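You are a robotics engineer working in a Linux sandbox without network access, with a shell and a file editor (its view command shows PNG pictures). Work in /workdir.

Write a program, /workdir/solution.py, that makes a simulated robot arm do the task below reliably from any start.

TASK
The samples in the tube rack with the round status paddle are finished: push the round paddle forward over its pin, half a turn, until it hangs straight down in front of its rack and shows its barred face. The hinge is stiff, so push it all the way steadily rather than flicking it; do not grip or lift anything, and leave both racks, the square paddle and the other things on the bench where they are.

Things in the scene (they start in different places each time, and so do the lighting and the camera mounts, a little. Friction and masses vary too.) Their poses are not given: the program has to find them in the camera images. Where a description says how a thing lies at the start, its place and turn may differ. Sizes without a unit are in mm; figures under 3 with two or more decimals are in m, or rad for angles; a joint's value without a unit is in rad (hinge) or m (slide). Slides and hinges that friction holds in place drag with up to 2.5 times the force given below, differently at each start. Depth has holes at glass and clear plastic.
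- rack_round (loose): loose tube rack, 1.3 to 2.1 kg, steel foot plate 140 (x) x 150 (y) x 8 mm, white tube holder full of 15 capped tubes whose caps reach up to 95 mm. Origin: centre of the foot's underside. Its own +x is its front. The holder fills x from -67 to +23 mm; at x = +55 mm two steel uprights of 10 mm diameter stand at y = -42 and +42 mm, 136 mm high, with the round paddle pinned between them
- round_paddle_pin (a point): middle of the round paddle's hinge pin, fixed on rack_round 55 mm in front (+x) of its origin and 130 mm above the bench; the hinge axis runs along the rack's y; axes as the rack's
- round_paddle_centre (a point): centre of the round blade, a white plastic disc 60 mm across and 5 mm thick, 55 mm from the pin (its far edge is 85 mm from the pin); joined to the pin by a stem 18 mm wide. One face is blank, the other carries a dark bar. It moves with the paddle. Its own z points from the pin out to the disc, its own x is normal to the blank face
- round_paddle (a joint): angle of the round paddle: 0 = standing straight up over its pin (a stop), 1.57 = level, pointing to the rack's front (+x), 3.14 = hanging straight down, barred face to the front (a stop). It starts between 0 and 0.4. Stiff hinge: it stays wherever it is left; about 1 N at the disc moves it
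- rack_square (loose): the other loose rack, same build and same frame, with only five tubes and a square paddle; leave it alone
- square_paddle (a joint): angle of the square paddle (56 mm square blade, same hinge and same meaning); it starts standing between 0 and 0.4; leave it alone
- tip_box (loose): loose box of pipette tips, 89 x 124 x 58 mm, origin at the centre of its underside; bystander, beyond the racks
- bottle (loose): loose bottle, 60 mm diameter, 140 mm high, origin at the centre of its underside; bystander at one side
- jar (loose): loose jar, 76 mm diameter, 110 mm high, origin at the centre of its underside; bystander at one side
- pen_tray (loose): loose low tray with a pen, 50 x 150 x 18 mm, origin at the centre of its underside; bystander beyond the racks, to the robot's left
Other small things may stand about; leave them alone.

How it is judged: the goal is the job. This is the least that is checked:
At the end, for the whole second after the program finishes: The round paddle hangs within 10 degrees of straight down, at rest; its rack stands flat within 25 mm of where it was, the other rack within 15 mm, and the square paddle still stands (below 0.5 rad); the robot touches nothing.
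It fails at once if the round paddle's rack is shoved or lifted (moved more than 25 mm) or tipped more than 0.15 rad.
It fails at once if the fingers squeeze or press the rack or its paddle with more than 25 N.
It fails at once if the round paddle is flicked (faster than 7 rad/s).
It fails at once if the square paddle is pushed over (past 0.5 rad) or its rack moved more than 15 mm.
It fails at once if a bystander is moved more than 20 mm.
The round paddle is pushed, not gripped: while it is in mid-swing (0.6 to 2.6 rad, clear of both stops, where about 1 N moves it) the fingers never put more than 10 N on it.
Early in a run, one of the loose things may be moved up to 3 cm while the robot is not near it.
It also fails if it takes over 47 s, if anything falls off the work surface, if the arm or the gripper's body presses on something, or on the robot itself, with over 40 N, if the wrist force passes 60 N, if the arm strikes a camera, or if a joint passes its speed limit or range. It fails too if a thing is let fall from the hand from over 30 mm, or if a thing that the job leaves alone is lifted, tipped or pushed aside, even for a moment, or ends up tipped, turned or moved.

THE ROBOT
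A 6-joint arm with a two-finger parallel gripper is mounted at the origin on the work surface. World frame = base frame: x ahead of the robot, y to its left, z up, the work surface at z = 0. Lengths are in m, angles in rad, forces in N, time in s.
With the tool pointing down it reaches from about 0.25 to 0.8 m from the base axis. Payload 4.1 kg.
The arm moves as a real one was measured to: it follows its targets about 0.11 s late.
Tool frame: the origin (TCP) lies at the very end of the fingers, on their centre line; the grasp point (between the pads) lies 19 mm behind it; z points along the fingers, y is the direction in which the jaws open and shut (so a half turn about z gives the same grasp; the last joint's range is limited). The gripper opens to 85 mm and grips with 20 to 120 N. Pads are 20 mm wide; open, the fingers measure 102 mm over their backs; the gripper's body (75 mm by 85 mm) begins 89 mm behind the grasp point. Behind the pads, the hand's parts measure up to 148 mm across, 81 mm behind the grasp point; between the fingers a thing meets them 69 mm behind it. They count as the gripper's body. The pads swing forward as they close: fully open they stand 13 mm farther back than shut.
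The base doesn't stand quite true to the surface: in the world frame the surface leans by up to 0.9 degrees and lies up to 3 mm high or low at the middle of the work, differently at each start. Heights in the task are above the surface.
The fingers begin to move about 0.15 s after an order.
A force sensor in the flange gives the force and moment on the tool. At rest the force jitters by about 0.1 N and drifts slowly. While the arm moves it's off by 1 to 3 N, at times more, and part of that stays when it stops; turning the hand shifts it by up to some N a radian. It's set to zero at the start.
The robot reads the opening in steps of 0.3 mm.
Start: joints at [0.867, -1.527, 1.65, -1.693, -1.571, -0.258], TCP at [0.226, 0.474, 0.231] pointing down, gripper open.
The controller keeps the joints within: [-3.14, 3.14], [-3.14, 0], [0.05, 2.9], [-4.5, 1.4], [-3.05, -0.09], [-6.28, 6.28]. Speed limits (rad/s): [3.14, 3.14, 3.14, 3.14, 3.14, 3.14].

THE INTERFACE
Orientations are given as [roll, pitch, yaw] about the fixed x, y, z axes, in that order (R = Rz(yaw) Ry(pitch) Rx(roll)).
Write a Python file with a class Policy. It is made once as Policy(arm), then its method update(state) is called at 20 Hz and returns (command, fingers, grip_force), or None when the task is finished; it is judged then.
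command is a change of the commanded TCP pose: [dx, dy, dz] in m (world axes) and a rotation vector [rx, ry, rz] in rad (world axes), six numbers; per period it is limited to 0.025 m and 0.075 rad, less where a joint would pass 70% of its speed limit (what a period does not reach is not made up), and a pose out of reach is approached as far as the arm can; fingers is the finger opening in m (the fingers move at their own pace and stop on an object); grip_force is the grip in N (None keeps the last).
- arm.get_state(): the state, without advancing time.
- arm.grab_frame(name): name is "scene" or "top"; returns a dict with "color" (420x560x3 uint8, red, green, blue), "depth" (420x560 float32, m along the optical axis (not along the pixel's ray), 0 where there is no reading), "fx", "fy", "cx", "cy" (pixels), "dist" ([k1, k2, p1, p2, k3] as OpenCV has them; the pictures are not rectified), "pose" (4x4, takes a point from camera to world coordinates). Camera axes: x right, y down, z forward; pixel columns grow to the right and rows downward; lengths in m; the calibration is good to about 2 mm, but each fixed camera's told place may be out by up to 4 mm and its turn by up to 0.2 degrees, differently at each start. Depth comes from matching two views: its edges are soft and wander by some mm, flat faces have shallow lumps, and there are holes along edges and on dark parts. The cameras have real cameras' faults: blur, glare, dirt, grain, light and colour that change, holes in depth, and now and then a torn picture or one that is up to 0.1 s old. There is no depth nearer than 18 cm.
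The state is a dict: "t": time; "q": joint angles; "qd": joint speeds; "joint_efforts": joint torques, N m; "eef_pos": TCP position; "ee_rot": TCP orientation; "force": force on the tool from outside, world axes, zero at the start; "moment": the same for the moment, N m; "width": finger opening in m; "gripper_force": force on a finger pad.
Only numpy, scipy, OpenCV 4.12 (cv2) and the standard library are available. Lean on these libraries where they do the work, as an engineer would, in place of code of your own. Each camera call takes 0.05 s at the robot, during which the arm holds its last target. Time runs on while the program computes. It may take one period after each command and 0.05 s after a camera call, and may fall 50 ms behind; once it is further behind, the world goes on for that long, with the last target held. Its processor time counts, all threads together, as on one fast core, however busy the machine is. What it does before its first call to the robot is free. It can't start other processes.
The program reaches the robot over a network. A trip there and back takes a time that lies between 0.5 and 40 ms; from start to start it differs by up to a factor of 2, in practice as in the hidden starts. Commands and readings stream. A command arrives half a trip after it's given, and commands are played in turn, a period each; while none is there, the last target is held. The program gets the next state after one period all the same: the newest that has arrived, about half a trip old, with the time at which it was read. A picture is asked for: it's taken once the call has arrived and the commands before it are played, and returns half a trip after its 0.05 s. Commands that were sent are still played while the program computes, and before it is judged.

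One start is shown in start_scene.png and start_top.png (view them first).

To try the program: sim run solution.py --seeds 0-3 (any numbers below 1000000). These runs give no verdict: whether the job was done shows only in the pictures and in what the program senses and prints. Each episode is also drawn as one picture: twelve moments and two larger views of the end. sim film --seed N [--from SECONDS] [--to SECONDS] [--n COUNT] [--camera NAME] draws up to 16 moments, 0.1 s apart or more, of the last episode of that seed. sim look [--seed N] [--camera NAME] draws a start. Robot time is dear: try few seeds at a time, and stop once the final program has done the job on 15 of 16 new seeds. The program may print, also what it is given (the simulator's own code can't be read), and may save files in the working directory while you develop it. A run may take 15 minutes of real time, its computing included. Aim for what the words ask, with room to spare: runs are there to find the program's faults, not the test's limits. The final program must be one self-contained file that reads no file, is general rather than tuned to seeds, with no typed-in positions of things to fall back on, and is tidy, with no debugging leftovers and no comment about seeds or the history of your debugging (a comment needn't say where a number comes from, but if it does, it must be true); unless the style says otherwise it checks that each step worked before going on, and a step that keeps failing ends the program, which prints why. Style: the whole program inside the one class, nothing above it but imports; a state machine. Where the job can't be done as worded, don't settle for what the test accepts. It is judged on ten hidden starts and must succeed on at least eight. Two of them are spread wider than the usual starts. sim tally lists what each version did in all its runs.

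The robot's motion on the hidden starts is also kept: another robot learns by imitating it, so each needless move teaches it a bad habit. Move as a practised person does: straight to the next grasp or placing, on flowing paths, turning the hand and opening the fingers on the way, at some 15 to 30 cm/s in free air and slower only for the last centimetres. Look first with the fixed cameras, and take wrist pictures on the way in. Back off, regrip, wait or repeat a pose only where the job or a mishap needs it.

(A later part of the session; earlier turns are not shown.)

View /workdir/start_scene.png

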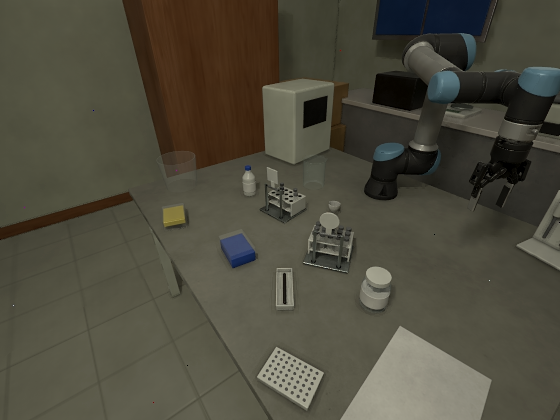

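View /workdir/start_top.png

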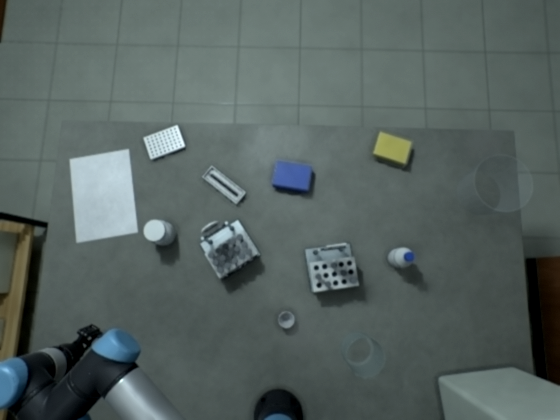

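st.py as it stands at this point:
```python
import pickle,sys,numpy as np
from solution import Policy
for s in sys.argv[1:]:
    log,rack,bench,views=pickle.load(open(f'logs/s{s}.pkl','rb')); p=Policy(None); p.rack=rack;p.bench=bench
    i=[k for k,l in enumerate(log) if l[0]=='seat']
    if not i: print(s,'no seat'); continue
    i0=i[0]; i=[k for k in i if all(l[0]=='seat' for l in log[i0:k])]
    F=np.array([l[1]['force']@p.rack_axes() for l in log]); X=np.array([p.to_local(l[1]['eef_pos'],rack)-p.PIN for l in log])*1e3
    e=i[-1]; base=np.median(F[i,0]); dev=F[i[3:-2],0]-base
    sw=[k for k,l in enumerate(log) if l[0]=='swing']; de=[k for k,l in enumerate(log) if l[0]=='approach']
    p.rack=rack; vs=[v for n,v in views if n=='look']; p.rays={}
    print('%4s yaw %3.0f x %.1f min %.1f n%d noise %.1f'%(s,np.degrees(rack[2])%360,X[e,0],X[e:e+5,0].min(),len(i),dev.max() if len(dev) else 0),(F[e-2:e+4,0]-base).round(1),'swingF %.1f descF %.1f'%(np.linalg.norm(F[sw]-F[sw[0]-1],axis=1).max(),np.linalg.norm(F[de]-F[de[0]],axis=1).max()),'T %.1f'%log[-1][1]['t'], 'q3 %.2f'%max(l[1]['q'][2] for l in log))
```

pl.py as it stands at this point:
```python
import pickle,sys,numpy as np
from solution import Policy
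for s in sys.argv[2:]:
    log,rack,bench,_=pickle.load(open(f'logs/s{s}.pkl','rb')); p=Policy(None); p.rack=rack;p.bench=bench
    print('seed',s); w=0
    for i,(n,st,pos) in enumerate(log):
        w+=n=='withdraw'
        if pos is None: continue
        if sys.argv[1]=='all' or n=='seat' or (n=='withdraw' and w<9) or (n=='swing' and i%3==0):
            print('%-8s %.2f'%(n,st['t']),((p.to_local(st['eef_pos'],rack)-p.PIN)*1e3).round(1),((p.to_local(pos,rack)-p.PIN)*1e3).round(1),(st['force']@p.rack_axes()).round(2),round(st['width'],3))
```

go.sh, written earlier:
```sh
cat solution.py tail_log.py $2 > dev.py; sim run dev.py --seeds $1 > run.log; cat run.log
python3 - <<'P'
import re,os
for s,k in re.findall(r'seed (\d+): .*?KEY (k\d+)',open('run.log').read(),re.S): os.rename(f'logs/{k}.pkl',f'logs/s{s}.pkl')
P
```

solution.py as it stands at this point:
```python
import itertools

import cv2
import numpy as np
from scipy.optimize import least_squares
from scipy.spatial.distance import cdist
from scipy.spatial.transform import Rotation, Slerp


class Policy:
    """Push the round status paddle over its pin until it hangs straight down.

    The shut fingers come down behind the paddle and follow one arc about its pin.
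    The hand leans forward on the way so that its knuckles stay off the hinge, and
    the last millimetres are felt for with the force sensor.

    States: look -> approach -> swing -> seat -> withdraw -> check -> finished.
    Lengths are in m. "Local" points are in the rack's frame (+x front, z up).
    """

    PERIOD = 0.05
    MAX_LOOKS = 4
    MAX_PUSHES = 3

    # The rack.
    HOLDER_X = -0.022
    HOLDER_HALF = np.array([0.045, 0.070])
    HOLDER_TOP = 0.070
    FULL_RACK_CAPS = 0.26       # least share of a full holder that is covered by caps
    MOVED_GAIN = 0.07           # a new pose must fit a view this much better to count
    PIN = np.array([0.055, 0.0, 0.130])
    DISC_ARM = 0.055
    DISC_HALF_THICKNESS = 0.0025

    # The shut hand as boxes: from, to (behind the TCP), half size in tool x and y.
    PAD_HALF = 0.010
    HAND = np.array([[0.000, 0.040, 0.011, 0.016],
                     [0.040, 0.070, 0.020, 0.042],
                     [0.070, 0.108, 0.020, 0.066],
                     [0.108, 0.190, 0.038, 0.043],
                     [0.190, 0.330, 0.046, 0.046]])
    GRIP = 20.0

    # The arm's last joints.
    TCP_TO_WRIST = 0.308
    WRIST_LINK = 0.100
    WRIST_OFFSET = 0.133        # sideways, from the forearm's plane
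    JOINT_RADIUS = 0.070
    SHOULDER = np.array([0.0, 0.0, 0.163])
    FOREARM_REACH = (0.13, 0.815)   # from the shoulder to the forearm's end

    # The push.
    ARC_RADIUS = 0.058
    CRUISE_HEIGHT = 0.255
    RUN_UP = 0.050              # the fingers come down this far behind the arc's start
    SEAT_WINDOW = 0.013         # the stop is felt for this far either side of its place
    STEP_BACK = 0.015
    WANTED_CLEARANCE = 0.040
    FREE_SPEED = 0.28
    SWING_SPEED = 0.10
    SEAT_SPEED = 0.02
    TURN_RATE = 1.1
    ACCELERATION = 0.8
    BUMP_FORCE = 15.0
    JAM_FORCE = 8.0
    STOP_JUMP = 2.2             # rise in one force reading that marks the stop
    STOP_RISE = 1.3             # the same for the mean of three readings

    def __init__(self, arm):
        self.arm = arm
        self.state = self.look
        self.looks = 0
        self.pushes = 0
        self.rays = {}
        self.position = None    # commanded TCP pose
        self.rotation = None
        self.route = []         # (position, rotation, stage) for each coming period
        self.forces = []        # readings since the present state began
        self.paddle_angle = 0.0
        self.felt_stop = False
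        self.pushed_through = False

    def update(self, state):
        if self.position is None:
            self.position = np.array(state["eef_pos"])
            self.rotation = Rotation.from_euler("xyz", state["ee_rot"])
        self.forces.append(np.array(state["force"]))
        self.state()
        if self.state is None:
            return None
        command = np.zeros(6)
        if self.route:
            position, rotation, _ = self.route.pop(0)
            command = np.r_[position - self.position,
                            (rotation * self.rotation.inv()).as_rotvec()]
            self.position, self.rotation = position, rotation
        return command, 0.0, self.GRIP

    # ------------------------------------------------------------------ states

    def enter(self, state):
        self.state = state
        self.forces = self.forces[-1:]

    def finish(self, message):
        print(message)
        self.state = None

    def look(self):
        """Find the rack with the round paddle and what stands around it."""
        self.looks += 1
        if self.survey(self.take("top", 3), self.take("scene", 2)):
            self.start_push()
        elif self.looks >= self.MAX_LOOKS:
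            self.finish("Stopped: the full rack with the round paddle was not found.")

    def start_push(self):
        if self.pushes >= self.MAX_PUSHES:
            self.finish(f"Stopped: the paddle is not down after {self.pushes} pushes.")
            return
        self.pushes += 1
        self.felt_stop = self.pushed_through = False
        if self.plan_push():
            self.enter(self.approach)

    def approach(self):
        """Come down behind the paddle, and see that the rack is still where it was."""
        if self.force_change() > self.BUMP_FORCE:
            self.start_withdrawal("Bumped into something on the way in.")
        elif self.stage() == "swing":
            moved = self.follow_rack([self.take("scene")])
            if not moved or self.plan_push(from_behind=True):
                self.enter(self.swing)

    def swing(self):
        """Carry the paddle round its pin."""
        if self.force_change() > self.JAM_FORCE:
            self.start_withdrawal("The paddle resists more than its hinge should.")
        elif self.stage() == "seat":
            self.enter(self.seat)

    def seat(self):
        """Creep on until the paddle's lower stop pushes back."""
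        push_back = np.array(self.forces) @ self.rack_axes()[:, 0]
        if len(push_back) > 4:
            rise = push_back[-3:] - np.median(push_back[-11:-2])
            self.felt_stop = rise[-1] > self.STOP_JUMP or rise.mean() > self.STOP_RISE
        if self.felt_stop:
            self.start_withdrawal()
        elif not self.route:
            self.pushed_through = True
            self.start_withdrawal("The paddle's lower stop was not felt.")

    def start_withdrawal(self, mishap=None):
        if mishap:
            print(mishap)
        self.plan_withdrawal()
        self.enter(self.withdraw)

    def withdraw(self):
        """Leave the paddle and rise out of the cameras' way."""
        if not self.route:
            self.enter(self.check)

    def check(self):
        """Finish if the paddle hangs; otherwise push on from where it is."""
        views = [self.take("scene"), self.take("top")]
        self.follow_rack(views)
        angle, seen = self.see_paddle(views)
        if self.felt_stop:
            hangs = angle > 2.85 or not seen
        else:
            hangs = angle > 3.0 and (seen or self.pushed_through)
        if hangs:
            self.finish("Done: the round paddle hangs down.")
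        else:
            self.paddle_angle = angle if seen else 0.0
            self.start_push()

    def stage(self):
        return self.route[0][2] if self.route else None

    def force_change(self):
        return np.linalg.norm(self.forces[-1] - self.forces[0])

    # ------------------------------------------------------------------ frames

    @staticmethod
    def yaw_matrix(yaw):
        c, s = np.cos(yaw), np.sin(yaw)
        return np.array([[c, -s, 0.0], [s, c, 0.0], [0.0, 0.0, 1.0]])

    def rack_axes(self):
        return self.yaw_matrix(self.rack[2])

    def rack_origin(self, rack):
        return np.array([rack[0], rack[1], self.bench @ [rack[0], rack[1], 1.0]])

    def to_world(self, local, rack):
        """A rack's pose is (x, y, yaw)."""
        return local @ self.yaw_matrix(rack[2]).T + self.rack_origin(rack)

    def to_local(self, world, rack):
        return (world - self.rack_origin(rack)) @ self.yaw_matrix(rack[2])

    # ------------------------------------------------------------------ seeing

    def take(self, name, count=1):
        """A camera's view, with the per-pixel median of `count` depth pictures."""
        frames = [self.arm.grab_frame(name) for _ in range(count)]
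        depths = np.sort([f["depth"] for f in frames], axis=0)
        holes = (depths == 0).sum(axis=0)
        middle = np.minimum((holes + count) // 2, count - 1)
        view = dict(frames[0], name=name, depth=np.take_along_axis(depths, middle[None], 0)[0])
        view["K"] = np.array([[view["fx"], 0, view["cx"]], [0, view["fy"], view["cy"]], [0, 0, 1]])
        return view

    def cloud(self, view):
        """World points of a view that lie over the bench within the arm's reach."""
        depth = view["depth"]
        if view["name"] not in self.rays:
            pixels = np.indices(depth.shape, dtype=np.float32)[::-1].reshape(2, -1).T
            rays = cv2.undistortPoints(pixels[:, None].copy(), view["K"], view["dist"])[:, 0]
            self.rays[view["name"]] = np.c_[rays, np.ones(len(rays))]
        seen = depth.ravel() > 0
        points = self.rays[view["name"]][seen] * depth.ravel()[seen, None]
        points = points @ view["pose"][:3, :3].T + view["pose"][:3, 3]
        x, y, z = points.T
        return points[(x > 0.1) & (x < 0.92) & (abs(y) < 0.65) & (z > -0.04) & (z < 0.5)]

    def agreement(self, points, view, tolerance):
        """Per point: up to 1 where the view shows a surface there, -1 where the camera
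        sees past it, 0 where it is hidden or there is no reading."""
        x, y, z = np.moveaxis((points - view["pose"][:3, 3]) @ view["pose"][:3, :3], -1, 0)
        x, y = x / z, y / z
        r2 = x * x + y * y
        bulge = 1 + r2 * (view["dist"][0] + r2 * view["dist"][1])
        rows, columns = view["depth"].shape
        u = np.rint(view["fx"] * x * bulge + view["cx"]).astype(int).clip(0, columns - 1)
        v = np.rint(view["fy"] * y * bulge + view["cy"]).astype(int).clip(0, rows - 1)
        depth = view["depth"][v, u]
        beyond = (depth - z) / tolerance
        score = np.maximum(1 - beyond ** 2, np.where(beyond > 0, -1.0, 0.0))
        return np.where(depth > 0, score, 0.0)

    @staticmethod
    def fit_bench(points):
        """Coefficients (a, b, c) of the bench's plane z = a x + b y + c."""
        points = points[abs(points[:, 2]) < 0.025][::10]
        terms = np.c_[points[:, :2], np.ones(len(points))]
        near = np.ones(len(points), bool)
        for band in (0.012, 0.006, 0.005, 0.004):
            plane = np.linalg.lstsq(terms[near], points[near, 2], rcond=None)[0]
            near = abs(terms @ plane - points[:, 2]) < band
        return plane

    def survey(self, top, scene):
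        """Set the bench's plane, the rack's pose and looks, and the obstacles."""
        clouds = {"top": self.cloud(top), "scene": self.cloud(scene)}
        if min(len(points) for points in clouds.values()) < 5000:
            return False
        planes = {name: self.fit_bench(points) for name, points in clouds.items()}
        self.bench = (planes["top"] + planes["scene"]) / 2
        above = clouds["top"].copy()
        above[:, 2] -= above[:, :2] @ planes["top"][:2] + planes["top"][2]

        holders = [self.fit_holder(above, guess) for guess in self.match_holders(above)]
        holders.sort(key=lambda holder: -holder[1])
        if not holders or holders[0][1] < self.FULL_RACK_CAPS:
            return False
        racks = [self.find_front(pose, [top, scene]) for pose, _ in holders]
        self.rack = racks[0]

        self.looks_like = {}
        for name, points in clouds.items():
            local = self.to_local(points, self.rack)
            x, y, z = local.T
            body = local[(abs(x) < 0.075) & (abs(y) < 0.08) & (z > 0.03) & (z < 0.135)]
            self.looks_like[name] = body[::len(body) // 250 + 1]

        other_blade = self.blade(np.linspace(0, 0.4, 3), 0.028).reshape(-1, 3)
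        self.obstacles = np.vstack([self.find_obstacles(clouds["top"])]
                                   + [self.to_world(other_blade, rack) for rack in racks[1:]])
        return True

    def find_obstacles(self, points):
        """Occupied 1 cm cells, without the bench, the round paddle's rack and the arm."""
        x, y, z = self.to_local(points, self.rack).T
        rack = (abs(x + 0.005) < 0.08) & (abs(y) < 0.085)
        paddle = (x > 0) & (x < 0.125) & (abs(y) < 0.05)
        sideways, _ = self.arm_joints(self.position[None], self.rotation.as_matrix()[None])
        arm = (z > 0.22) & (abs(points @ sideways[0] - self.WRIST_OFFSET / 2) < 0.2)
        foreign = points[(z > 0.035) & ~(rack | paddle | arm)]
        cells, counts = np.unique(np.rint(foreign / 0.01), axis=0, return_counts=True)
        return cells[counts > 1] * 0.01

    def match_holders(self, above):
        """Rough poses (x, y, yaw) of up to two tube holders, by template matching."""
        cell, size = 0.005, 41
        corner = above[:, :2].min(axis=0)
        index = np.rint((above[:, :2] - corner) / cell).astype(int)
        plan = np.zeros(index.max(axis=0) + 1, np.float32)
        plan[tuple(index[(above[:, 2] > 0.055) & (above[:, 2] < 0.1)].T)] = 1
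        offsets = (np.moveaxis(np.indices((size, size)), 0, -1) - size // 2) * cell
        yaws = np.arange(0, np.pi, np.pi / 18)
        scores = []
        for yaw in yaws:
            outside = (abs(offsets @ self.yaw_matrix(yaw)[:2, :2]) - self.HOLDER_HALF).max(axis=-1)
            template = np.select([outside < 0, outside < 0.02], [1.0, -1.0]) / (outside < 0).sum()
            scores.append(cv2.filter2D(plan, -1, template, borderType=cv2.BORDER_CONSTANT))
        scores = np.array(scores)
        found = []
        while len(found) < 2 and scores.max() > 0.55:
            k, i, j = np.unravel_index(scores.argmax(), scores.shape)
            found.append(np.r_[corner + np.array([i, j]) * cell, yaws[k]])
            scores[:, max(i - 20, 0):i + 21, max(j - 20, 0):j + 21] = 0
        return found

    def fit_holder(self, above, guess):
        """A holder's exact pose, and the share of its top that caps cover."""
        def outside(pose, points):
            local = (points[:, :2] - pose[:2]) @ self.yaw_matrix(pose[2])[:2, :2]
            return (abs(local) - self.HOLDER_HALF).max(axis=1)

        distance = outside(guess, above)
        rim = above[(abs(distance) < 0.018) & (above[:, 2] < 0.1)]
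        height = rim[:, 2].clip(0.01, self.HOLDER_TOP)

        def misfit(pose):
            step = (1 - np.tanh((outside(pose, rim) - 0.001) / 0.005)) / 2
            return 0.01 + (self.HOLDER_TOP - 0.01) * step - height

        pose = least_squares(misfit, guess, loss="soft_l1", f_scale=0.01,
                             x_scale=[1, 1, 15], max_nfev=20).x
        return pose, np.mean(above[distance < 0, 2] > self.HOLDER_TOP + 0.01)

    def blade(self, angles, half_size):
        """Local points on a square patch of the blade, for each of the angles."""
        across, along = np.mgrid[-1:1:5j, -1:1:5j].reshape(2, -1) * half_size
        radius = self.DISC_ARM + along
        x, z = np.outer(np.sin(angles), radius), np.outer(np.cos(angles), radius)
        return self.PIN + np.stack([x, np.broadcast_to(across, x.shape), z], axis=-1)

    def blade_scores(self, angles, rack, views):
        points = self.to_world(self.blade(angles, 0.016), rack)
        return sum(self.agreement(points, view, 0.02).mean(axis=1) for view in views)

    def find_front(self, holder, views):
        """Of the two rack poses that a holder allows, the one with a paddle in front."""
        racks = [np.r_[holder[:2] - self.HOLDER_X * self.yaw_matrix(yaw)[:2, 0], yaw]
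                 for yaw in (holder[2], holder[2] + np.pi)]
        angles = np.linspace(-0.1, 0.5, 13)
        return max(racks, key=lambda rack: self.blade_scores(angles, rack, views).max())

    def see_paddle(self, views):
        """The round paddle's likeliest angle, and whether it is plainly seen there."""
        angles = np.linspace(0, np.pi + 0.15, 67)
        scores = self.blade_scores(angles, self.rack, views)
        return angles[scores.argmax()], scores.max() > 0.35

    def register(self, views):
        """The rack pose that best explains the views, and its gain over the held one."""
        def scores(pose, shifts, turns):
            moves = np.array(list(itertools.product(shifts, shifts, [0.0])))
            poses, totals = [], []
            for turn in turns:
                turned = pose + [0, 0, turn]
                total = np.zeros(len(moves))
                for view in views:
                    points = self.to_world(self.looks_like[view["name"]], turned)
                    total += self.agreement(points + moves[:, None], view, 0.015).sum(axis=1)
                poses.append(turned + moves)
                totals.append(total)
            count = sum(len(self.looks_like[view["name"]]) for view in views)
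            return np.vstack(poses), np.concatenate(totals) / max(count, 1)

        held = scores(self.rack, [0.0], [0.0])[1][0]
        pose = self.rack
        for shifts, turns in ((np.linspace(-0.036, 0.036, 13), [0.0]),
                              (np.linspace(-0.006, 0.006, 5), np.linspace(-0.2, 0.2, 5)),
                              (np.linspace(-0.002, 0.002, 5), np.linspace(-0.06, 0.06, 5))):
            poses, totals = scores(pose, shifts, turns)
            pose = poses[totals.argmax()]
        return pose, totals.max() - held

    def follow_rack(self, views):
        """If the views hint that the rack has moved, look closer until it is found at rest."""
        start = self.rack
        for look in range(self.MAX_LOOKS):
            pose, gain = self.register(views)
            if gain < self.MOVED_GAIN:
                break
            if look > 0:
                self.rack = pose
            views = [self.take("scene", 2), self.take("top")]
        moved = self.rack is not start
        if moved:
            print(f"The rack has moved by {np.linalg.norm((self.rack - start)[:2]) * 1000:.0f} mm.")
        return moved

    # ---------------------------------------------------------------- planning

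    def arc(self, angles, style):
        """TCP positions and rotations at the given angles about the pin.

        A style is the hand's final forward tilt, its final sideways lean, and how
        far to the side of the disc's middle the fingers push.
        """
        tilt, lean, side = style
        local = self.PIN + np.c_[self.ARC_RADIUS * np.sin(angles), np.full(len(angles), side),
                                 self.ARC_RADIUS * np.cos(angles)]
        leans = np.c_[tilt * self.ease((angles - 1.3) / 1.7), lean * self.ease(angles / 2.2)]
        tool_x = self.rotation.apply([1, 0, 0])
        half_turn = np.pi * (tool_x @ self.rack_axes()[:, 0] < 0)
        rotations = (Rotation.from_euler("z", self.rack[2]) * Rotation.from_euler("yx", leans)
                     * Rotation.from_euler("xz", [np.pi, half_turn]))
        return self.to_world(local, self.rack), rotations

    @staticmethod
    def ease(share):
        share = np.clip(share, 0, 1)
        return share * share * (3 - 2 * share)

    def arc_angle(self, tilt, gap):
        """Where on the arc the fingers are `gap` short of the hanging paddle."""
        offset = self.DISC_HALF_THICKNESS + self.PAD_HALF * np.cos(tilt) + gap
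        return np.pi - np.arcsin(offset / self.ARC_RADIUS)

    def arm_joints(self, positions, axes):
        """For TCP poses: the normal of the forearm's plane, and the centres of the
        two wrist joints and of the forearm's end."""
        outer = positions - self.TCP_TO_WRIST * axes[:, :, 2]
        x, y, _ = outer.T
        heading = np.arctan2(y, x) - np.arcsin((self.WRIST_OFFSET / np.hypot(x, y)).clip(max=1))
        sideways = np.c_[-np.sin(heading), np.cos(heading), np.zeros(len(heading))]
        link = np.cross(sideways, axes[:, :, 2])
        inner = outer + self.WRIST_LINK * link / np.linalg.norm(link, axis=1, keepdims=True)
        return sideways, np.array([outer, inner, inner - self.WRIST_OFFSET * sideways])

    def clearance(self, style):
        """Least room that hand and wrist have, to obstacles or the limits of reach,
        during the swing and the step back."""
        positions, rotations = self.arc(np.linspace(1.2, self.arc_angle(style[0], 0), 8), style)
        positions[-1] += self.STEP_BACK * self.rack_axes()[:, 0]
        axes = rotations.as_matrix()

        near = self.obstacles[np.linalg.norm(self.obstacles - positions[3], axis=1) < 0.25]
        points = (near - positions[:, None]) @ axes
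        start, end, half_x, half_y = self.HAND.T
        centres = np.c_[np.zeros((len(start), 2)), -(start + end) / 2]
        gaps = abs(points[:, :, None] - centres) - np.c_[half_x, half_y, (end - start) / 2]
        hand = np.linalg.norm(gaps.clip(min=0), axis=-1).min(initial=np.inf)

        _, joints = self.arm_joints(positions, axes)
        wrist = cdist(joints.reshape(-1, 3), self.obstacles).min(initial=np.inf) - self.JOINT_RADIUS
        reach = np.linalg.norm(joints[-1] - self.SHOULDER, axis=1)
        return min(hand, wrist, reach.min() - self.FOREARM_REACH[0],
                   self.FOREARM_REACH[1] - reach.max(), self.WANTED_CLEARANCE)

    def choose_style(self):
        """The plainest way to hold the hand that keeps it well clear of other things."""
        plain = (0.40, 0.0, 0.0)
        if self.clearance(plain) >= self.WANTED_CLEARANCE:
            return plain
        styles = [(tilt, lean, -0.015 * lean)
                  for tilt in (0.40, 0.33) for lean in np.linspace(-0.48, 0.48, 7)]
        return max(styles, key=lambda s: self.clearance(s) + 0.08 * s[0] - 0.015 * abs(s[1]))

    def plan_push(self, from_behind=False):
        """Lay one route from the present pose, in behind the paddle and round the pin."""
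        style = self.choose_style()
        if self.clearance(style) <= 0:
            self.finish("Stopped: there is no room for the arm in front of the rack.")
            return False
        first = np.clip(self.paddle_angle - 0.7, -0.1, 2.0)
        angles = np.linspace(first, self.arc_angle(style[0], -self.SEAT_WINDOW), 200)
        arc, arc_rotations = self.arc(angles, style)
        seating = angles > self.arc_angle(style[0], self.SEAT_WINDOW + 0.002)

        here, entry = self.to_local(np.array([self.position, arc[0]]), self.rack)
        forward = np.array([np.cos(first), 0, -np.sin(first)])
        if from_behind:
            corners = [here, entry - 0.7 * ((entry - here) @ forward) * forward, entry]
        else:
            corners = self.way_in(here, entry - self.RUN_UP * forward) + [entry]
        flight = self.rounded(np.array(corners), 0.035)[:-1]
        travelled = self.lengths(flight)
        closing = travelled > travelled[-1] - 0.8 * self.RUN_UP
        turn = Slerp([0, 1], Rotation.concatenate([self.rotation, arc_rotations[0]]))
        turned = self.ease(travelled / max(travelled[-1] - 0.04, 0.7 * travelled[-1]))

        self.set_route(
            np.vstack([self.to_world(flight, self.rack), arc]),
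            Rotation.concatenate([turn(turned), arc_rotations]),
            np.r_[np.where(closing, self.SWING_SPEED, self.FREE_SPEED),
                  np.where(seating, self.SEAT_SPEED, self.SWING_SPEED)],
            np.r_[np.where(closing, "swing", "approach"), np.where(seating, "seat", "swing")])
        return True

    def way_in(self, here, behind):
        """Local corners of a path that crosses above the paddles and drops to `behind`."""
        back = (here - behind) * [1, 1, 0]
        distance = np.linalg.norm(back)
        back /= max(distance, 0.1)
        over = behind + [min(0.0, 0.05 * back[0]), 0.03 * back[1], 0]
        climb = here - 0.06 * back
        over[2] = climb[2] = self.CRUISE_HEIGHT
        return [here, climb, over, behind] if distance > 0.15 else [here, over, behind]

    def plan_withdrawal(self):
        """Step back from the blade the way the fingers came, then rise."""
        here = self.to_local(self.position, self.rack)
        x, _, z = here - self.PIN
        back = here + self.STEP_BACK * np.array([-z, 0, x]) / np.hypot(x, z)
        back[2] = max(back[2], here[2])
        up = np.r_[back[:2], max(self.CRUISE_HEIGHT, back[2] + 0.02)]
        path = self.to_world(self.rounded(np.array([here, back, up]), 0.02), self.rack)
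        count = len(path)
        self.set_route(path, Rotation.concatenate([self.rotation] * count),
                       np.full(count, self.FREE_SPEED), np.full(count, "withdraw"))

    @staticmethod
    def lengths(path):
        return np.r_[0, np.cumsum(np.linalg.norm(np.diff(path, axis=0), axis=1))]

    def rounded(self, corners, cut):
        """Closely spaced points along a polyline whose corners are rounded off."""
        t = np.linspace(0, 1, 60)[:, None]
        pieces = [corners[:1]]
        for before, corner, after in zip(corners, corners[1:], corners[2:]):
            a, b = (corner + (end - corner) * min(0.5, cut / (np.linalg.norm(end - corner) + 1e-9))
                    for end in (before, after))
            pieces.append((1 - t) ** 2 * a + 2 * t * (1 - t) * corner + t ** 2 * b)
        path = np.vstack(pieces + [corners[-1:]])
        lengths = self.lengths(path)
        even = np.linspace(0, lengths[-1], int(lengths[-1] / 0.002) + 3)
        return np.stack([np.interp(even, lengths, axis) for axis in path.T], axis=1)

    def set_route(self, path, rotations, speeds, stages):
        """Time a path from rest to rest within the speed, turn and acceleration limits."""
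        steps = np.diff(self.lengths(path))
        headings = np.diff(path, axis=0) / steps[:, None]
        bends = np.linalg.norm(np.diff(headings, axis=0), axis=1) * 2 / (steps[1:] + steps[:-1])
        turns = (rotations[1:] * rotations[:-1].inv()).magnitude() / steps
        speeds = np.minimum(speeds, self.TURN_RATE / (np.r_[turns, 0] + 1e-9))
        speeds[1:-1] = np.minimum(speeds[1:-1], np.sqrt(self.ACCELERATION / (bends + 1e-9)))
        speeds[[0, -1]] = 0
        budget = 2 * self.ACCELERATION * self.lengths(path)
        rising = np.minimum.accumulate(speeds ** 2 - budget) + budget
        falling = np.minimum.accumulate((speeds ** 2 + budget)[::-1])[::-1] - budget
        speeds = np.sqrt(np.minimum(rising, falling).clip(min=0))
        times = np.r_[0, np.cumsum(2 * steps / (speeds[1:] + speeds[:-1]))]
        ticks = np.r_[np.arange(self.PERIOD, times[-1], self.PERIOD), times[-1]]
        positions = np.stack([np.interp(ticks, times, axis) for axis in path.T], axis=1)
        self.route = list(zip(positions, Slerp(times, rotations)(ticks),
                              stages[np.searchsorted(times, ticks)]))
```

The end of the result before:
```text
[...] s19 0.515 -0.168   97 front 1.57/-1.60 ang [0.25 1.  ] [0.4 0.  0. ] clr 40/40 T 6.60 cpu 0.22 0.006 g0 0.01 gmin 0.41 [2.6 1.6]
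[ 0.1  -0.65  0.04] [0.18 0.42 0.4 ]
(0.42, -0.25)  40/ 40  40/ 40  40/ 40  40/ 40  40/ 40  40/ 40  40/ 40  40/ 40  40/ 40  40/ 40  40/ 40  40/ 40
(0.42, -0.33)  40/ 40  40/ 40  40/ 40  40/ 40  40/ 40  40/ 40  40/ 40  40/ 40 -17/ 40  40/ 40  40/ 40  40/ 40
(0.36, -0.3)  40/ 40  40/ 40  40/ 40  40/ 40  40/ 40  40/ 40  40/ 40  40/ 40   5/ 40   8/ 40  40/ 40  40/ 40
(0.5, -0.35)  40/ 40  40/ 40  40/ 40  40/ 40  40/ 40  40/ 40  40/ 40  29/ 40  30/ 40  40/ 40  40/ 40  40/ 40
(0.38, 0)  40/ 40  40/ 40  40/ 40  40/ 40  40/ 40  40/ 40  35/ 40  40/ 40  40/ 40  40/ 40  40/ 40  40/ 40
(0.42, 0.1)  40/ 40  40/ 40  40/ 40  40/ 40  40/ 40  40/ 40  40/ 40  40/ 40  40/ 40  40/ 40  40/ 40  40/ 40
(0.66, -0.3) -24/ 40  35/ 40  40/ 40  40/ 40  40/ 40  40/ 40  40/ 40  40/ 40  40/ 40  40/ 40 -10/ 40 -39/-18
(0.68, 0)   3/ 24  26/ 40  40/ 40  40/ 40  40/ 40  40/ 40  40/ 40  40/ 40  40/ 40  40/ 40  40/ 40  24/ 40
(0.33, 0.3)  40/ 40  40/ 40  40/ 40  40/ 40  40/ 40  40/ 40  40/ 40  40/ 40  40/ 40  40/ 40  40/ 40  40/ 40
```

```bash
cd /workdir; python3 - <<'E'
s=open('solution.py').read()
s=s.replace('''            self.position = np.array(state["eef_pos"])
            self.rotation = Rotation.from_euler("xyz", state["ee_rot"])
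''','''            self.adopt_pose(state)
''')
s=s.replace('''            self.paddle_angle = angle if seen else 0.0
''','''            self.paddle_angle = angle if seen else 0.0
            self.adopt_pose(self.arm.get_state())
''')
s=s.replace('''    def stage(self):''','''    def adopt_pose(self, state):
        """With the arm at rest, its measured pose is the commanded one."""
        self.position = np.array(state["eef_pos"])
        self.rotation = Rotation.from_euler("xyz", state["ee_rot"])

    def stage(self):''')
open('solution.py','w').write(s)
E
bash go.sh 0; bash go.sh 7-8; python3 st.py 0 7 8; sim film --seed 7 --from 4.2 --to 6.6 --n 4; sim film --seed 0 --from 3.4 --to 5.8 --n 4
```

```text
seed 0: ran (7.97 s, 0.15 s of it while the program computed)
  peaks (forces smoothed over 0.04 s; joint_speed as a share of its limit): {'wrist_N': 8.96, 'joint_speed': 0.51}
  printed:
    style (0.4, np.float64(-0.48), np.float64(0.0072)) 0.04
    reg approach 1 [2. 1. 0.] 0.02
    reg check 2 [1. 1. 0.] 0.01
    angle (np.float64(3.141974805699348), np.True_) [-1.9 -2.  -1.6 -1.5 -1.5 -1.5 -1.7 -1.9 -2.  -2.   0.1 -1. ]
    Done: the round paddle hangs down.
    KEY k48255 rack [0.498 0.253 2.314] felt True
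seed 0 drawn, picture: /workdir/pics/film_35_0.png
1 run
seed 7: ran (9.01 s, 0.16 s of it while the program computed)
  peaks (forces smoothed over 0.04 s; joint_speed as a share of its limit): {'wrist_N': 9.28, 'joint_speed': 0.24}
  printed:
    style (0.4, np.float64(0.48), np.float64(-0.0072)) 0.027
    reg approach 1 [2. 1. 0.] 0.01
    reg check 2 [-1. -1.  0.] 0.0
    angle (np.float64(3.0422295737723846), np.True_) [-1.  -0.8 -0.5 -1.1 -1.3 -1.5 -1.6 -1.4 -1.  -0.1  0.9  0.3]
    Done: the round paddle hangs down.
    KEY k79379 rack [ 0.549 -0.114  1.291] felt True
seed 8: ran (8.05 s, 0.14 s of it while the program computed)
  peaks (forces smoothed over 0.04 s; joint_speed as a share of its limit): {'wrist_N': 7.51, 'joint_speed': 0.55}
  printed:
    style (0.4, np.float64(-0.15999999999999998), np.float64(0.0023999999999999994)) 0.04
    reg approach 1 [1. 1. 0.] 0.0
    reg check 2 [ 1. -1.  0.] 0.0
    angle (np.float64(3.0921021897358663), np.True_) [-1.9 -0.9 -0.9 -1.  -1.  -1.  -1.  -1.  -1.  -1.1 -0.5 -0.8]
    Done: the round paddle hangs down.
    KEY k70451 rack [0.428 0.117 5.597] felt True
seed 7 drawn, picture: /workdir/pics/film_37_7.png
seed 8 drawn, picture: /workdir/pics/film_37_8.png
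2 run
   0 yaw 133 x 10.5 min 9.8 n20 noise 0.4 [-0.2  0.3  4.5  5.7  2.8 -3.2] swingF 3.3 descF 8.2 T 6.6 q3 2.36
   7 yaw  74 x 12.4 min 11.4 n19 noise 0.7 [ 0.2  0.6  7.7  5.7  4.1 -1.7] swingF 3.7 descF 2.5 T 7.6 q3 1.82
   8 yaw 321 x 11.4 min 10.3 n20 noise 0.5 [ 0.4  0.   5.7  4.6  2.9 -2.1] swingF 2.9 descF 7.1 T 6.6 q3 1.92
picture: /workdir/pics/part_1_7.png
picture: /workdir/pics/part_2_0.png
```

View /workdir/pics/part_1_7.png

View /workdir/pics/part_2_0.png

```bash
cd /workdir; python3 pl.py all 0 | head -62
```

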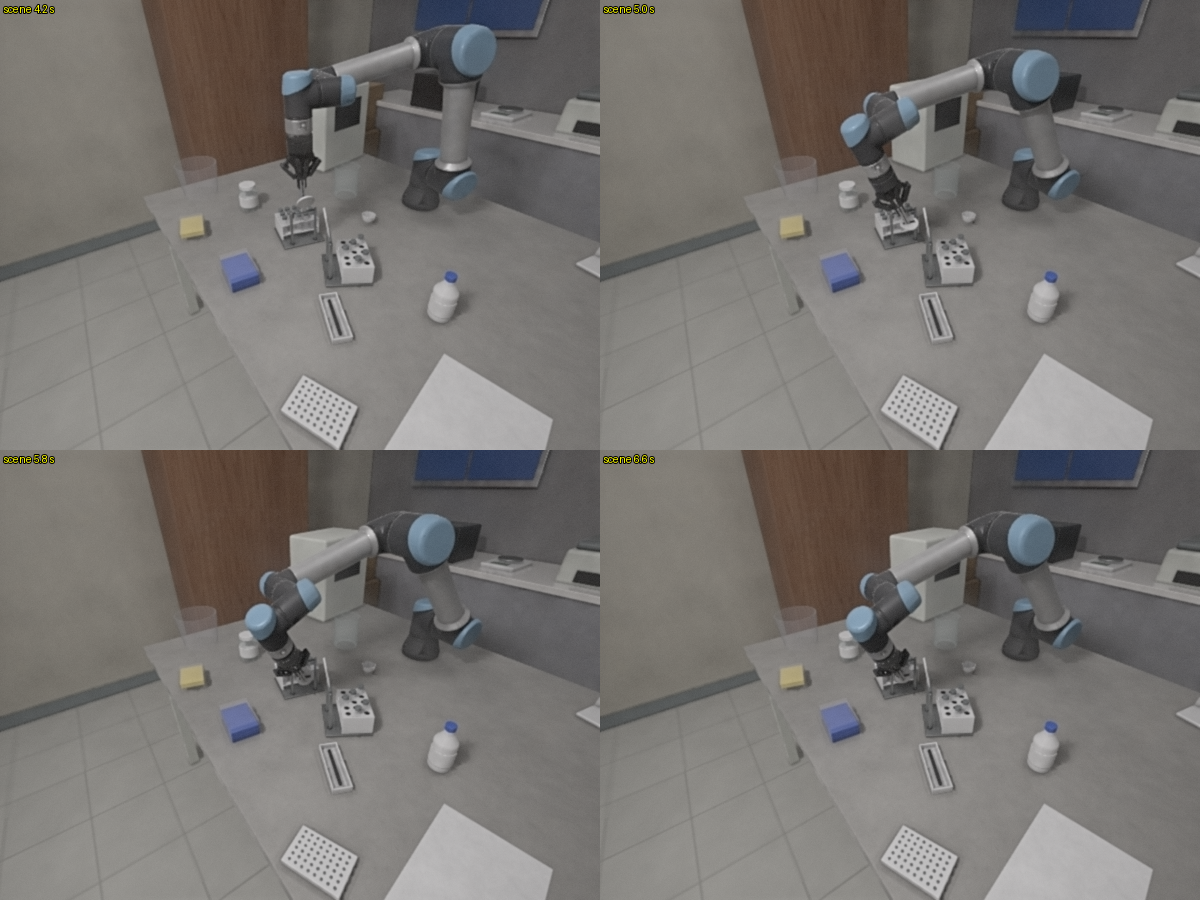

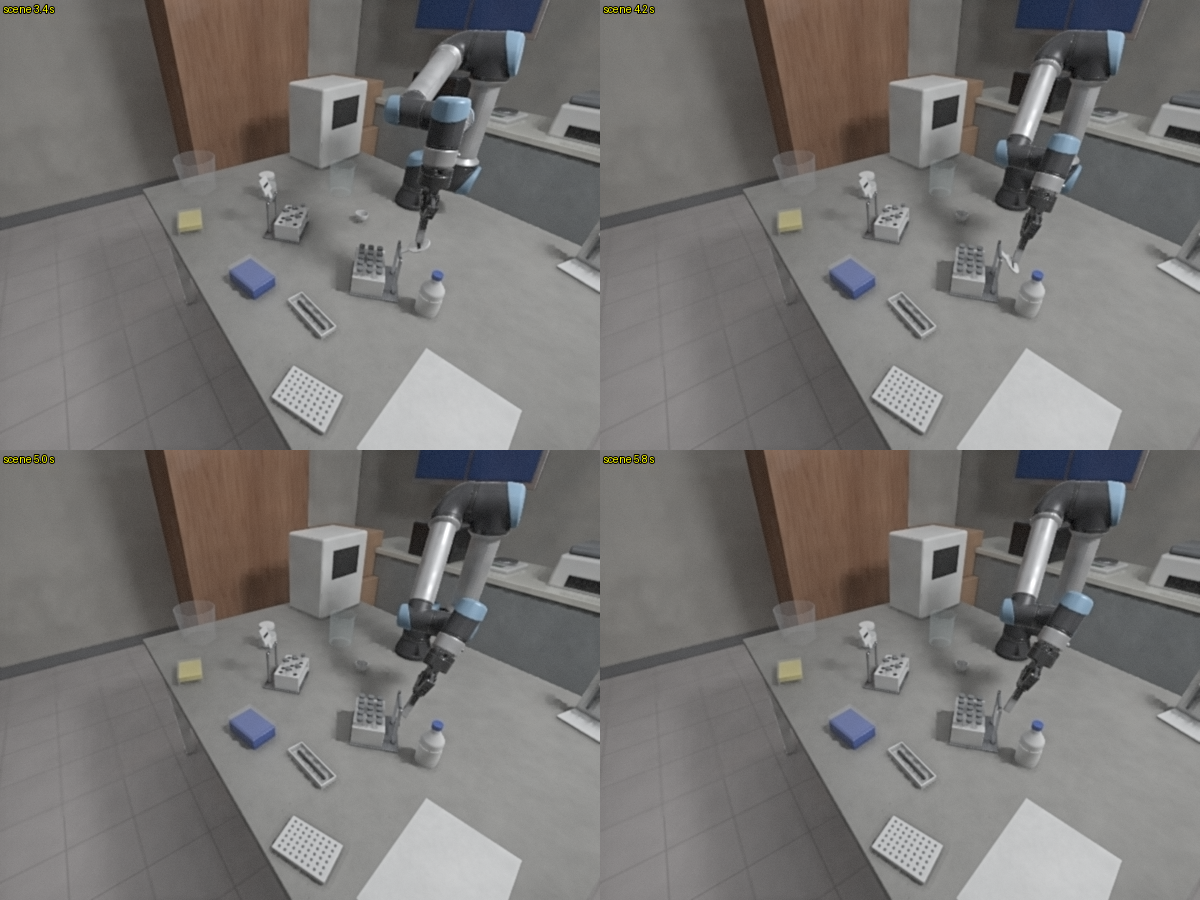

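```text
seed 0
approach 0.47 [291.   50.2  95.1] [289.8  50.   95.7] [ 0.43  0.24 -0.18] 0.085
approach 0.52 [290.5  50.2  95.3] [287.5  49.7  96.9] [ 0.36  0.07 -0.69] 0.085
approach 0.57 [289.2  50.   96. ] [283.   49.2  99.1] [ 1.17  0.09 -1.43] 0.085
approach 0.62 [286.5  49.7  97.3] [276.8  48.4 102.3] [ 1.38  0.32 -1.16] 0.079
approach 0.67 [282.2  49.2  99.5] [268.8  47.4 106.3] [ 1.96  0.38 -1.  ] 0.072
approach 0.72 [276.2  48.4 102.5] [259.   46.2 111.1] [ 1.94  0.17 -1.82] 0.065
approach 0.77 [268.4  47.4 106.4] [247.2  44.8 116.2] [2.77 1.1  0.36] 0.057
approach 0.82 [258.7  46.1 110.9] [233.9  43.2 120.4] [2.59 0.83 0.12] 0.05
approach 0.87 [247.3  44.6 115.5] [220.3  41.6 123.2] [ 1.53  0.98 -0.59] 0.042
approach 0.92 [234.6  43.  119.4] [206.5  40.  124.7] [ 1.04  0.72 -0.71] 0.034
approach 0.97 [221.4  41.3 122.2] [192.6  38.5 125. ] [ 1.61  1.42 -0.5 ] 0.027
approach 1.02 [207.7  39.8 123.8] [178.6  36.9 125. ] [1.15 0.35 0.  ] 0.02
approach 1.07 [193.9  38.2 124.6] [164.7  35.4 125. ] [2.22 0.61 0.09] 0.012
approach 1.12 [180.   36.7 124.9] [150.9  33.8 125. ] [ 2.8   1.38 -0.42] 0.004
approach 1.17 [166.2  35.2 125. ] [137.5  32.4 125. ] [ 2.05  1.25 -0.68] 0.0
approach 1.22 [152.5  33.7 125. ] [124.6  30.9 125. ] [ 1.47  0.7  -1.08] 0.0
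approach 1.27 [139.2  32.2 125. ] [111.8  29.5 125. ] [ 2.69  2.14 -0.28] 0.0
approach 1.32 [126.1  30.8 125. ] [ 99.2  28.1 125. ] [ 3.43  2.72 -1.23] 0.0
approach 1.37 [113.3  29.4 125. ] [ 86.7  26.7 125. ] [ 4.21  1.7  -1.16] 0.0
approach 1.42 [100.6  28.  125. ] [ 74.1  25.3 125. ] [ 3.41  3.3  -1.09] 0.0
approach 1.47 [ 88.   26.6 125. ] [ 61.3  23.9 125. ] [ 3.28  3.31 -0.37] 0.0
approach 1.52 [ 75.3  25.2 125. ] [ 48.3  22.4 125. ] [ 3.64  3.2  -0.  ] 0.0
approach 1.57 [ 62.5  23.7 125. ] [ 34.8  20.9 125. ] [ 4.08  4.57 -0.48] 0.0
approach 1.62 [ 49.4  22.3 125. ] [ 20.9  19.4 125. ] [3.53 4.23 0.5 ] 0.0
approach 1.67 [ 36.   20.8 125.1] [  7.   17.8 125. ] [ 3.53  4.65 -0.3 ] 0.0
approach 1.72 [ 22.3  19.2 125.1] [ -6.9  16.3 125. ] [ 3.77  3.64 -0.81] 0.0
approach 1.77 [  8.5  17.7 125.1] [-19.4  14.9 125. ] [ 3.8   4.83 -1.18] 0.0
approach 1.82 [ -4.8  16.2 125. ] [-29.9  13.7 124.3] [ 2.73  5.3  -0.89] 0.0
approach 1.87 [-17.   14.9 124.7] [-38.2  12.7 122. ] [ 2.67  5.46 -0.38] 0.0
approach 1.92 [-27.5  13.7 123.6] [-44.6  11.8 118.3] [1.8  5.32 0.58] 0.0
approach 1.97 [-36.   12.6 121.3] [-49.4  11.  113.2] [1.8  5.79 0.33] 0.0
approach 2.02 [-42.8  11.7 117.7] [-52.9  10.2 106.5] [2.79 6.56 0.77] 0.0
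approach 2.07 [-48.   10.9 112.6] [-55.    9.6  97.8] [ 2.    7.19 -0.03] 0.0
approach 2.12 [-51.8  10.1 106. ] [-55.5   9.   87. ] [2.58 7.31 1.36] 0.0
approach 2.17 [-54.    9.4  97.4] [-54.7   8.4  76.4] [2.49 6.81 0.43] 0.0
approach 2.22 [-54.7   8.8  87.6] [-52.6   8.   68. ] [ 2.37  8.18 -0.5 ] 0.0
approach 2.27 [-53.9   8.4  78.1] [-49.2   7.6  62. ] [ 2.63  7.24 -0.12] 0.0
swing    2.37 [-50.2   8.1  65. ] [-45.3   7.4  58.2] [ 2.39  7.65 -1.76] 0.0
swing    2.42 [-48.2   7.7  61.8] [-40.8   7.3  56.1] [ 1.93  6.92 -0.3 ] 0.0
swing    2.47 [-44.9   7.5  58.9] [-35.9   7.2  55.1] [ 2.08  6.58 -0.46] 0.0
swing    2.52 [-40.7   7.4  56.9] [-30.9   7.2  55.2] [ 1.95  7.11 -0.67] 0.0
swing    2.57 [-36.1   7.3  55.8] [-25.9   7.2  55.7] [ 1.78  6.54 -0.37] 0.0
swing    2.62 [-31.3   7.3  55.6] [-20.9   7.2  56.2] [ 2.33  6.63 -0.53] 0.0
swing    2.67 [-26.4   7.2  55.8] [-16.    7.2  56.7] [ 2.76  6.86 -0.72] 0.0
swing    2.72 [-21.4   7.2  56.2] [-11.    7.2  57.2] [ 3.23  6.37 -1.3 ] 0.0
swing    2.77 [-16.5   7.2  56.7] [-6.   7.2 57.7] [ 2.76  5.95 -1.01] 0.0
swing    2.82 [-11.5   7.2  57.1] [-1.   7.2 58. ] [ 2.18  6.84 -0.04] 0.0
swing    2.87 [-6.5  7.1 57.6] [ 4.   7.2 57.9] [ 2.07  7.52 -0.11] 0.0
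swing    2.92 [-1.7  7.1 57.8] [ 8.9  7.2 57.3] [ 0.21  5.84 -1.83] 0.0
swing    2.97 [ 3.2  7.1 57.6] [13.8  7.2 56.3] [ 0.49  6.24 -1.05] 0.0
swing    3.02 [ 8.1  7.1 57. ] [18.6  7.2 54.9] [-0.34  7.55 -1.01] 0.0
swing    3.07 [13.   7.  56.1] [23.3  7.2 53.1] [-0.18  6.14 -0.86] 0.0
swing    3.12 [17.8  7.  54.7] [27.8  7.2 50.9] [ 0.02  6.48 -1.12] 0.0
swing    3.17 [22.4  7.  53. ] [32.1  7.2 48.3] [ 0.41  6.35 -1.08] 0.0
swing    3.22 [26.9  7.  50.9] [36.1  7.2 45.4] [0.14 6.87 0.51] 0.0
swing    3.27 [31.2  6.9 48.3] [39.9  7.2 42.1] [0.44 6.6  0.64] 0.0
swing    3.32 [35.2  6.9 45.5] [43.4  7.2 38.5] [0.02 6.99 0.26] 0.0
swing    3.37 [39.   6.9 42.2] [46.5  7.2 34.6] [-0.19  7.71  0.06] 0.0
swing    3.42 [42.4  6.9 38.7] [49.3  7.2 30.5] [0.78 7.17 0.15] -0.0
swing    3.47 [45.6  6.9 34.9] [51.8  7.2 26.1] [1.93 6.68 0.72] -0.0
swing    3.52 [48.4  6.8 30.8] [53.8  7.2 21.6] [ 1.13  6.53 -0.03] -0.0
Exception ignored on flushing sys.stdout:
BrokenPipeError: [Errno 32] Broken pipe
```

```bash
cd /workdir; python3 - <<'E'
s=open('solution.py').read()
s=s.replace('''        return np.linalg.norm(self.forces[-1] - self.forces[0])''','''        """Recent change of the force; the sensor's zero drifts as the hand turns."""
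        return np.linalg.norm(self.forces[-1] - self.forces[-8:][0])''')
s=s.replace("BUMP_FORCE = 15.0","BUMP_FORCE = 10.0")
open('solution.py','w').write(s)
E
cat > inj_move.py <<'E'
_Q=Policy
class Policy(_Q):
    def survey(self,a,b):
        r=_Q.survey(self,a,b); k=int(self.rack[0]*1e2)
        ang={54:0,46:1.57,58:3.14,55:0,43:3.14,44:3.14}.get(k,.8)+self.rack[2]
        print('true',self.rack.round(3),'dir',round(ang-self.rack[2],2)); self.rack=self.rack+[.03*np.cos(ang),.03*np.sin(ang),.1]; return r
E
cat > inj_abort.py <<'E'
_Q=Policy
class Policy(_Q):
    def force_change(self):
        x,_,z=self.to_local(self.position,self.rack)-self.PIN
        a=np.arctan2(x,z)
        if self.state.__name__=='swing' and a>{1:1.0,2:2.3}.get(self.pushes,9): return 99
        return _Q.force_change(self)
E
cat > inj_lean.py <<'E'
_Q=Policy
class Policy(_Q):
    def choose_style(self): return (.33,.48,-.0072)
E
bash go.sh 12-13 inj_move.py; bash go.sh 15 inj_move.py; bash go.sh 19 inj_abort.py; bash go.sh 4 inj_lean.py; python3 st.py 12 13 15 19 4
```

```text
seed 12: ran (9.56 s, 0.17 s of it while the program computed)
  peaks (forces smoothed over 0.04 s; joint_speed as a share of its limit): {'wrist_N': 8.94, 'joint_speed': 0.24}
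  printed:
    true [ 0.541 -0.268  3.534] dir 0.0
    style (0.4, 0.0, 0.0) 0.04
    reg approach 1 [26. 10. -4.] 0.68
    reg approach 2 [27.  10.  -5.7] 0.76
    reg approach 2 [0. 0. 0.] 0.0
    The rack has moved by 29 mm.
    style (0.4, 0.0, 0.0) 0.04
    reg check 2 [2.  2.  1.7] 0.02
    angle (np.float64(3.1918474216628296), np.True_) [-1.6 -1.8 -1.8 -1.8 -1.7 -1.9 -1.7 -1.  -1.2 -0.9  0.3 -0.4]
    Done: the round paddle hangs down.
    KEY k65952 rack [ 0.54  -0.269  3.534] felt True
seed 13: ran (9.3 s, 0.16 s of it while the program computed)
  peaks (forces smoothed over 0.04 s; joint_speed as a share of its limit): {'wrist_N': 8.54, 'joint_speed': 0.26}
  printed:
    true [ 0.438 -0.084  5.974] dir 3.14
    style (0.4, 0.0, 0.0) 0.04
    reg approach 1 [ 30.  -10.   -5.7] 0.69
    reg approach 2 [ 28.  -10.   -5.7] 0.45
    reg approach 2 [0. 0. 0.] 0.0
    The rack has moved by 30 mm.
    style (0.4, 0.0, 0.0) 0.04
    reg check 2 [0. 1. 0.] 0.0
    angle (np.float64(3.1918474216628296), np.True_) [-0.9 -1.6 -1.1 -0.8 -1.  -1.  -1.  -1.1 -1.4 -1.8 -0.9 -0.3]
    Done: the round paddle hangs down.
    KEY k38985 rack [ 0.437 -0.085  5.974] felt True
seed 12 drawn, picture: /workdir/pics/film_39_12.png
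seed 13 drawn, picture: /workdir/pics/film_39_13.png
2 run
seed 15: ran (8.27 s, 0.12 s of it while the program computed)
  peaks (forces smoothed over 0.04 s; joint_speed as a share of its limit): {'wrist_N': 7.59, 'joint_speed': 0.52}
  printed:
    true [0.464 0.198 5.228] dir 1.57
    style (0.4, 0.0, 0.0) 0.04
    reg approach 1 [-25.  -13.   -5.7] 0.93
    reg approach 2 [-27.  -16.   -5.7] 0.52
    reg approach 2 [0. 0. 0.] 0.0
    The rack has moved by 31 mm.
    style (0.4, 0.0, 0.0) 0.04
    reg check 2 [1. 4. 0.] 0.08
    reg check 2 [0.  3.  1.7] 0.05
    angle (np.float64(3.141974805699348), np.True_) [-1.2 -0.9 -0.9 -0.9 -0.7 -0.3 -0.3 -0.9 -1.  -0.6  0.  -0.9]
    Done: the round paddle hangs down.
    KEY k13287 rack [0.463 0.196 5.228] felt True
seed 15 drawn, picture: /workdir/pics/film_40_15.png
1 run
seed 19: ran (14.47 s, 0.12 s of it while the program computed)
  peaks (forces smoothed over 0.04 s; joint_speed as a share of its limit): {'wrist_N': 8.42, 'joint_speed': 0.32}
  printed:
    style (0.4, 0.0, 0.0) 0.04
    reg approach 1 [1.  1.  1.7] 0.04
    The paddle resists more than its hinge should.
    reg check 2 [1. 1. 0.] 0.01
    angle (np.float64(1.0971975511965977), np.True_) [-0.8 -0.9 -0.9 -0.8 -0.  -0.9 -0.8 -0.6 -0.6 -0.5 -0.3 -0.1]
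    style (0.4, 0.0, 0.0) 0.04
    reg approach 1 [1. 3. 0.] 0.02
    The paddle resists more than its hinge should.
    reg check 2 [1. 1. 0.] 0.0
    angle (np.float64(2.2941403343201587), np.True_) [-1.8 -1.6 -1.9 -0.8 -0.7 -0.9 -0.5  0.8  1.2 -0.1 -0.6 -0.4]
    style (0.4, 0.0, 0.0) 0.04
    reg approach 1 [2. 0. 0.] 0.0
    reg check 2 [ 0.  -1.   1.7] 0.02
    angle (np.float64(3.0921021897358663), np.True_) [-1.2 -1.4 -1.  -0.6 -0.4 -0.8 -0.8 -0.7 -0.9 -0.9 -0.2  0.3]
    Done: the round paddle hangs down.
    KEY k01838 rack [ 0.515 -0.168  1.685] felt True
seed 19 drawn, picture: /workdir/pics/film_41_19.png
1 run
seed 4: ran (7.99 s, 0.14 s of it while the program computed)
  peaks (forces smoothed over 0.04 s; joint_speed as a share of its limit): {'wrist_N': 6.13, 'joint_speed': 0.5}
  printed:
    reg approach 1 [2. 1. 0.] 0.01
    reg check 2 [0. 1. 0.] 0.0
    angle (np.float64(3.0921021897358663), np.True_) [-1.6 -1.3 -1.2 -1.  -1.  -1.  -1.1 -1.2 -1.5 -1.7 -1.  -0.5]
    Done: the round paddle hangs down.
    KEY k13994 rack [0.522 0.219 5.708] felt True
seed 4 drawn, picture: /workdir/pics/film_42_4.png
1 run
  12 yaw 202 x 12.3 min 11.1 n19 noise 0.6 [-0.5  0.   7.   3.3  2.3 -3.2] swingF 2.8 descF 2.6 T 8.1 q3 2.05
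  13 yaw 342 x 9.9 min 9.0 n21 noise 1.8 [ 1.1  1.9  7.5  4.4  3.  -2.3] swingF 4.6 descF 4.5 T 7.9 q3 1.98
  15 yaw 300 x 15.4 min 14.2 n16 noise 0.9 [ 0.   1.9  4.5  2.7  1.7 -2.2] swingF 4.7 descF 3.8 T 6.7 q3 1.85
  19 yaw  97 x 9.7 min 8.5 n21 noise 0.7 [ 0.2  0.2  7.2  4.6  3.2 -2.1] swingF 3.0 descF 3.2 T 13.1 q3 2.07
   4 yaw 327 x 12.5 min 11.7 n18 noise 0.9 [ 0.6  0.2  3.3  5.1  3.7 -1.5] swingF 3.1 descF 4.9 T 6.6 q3 1.84
```

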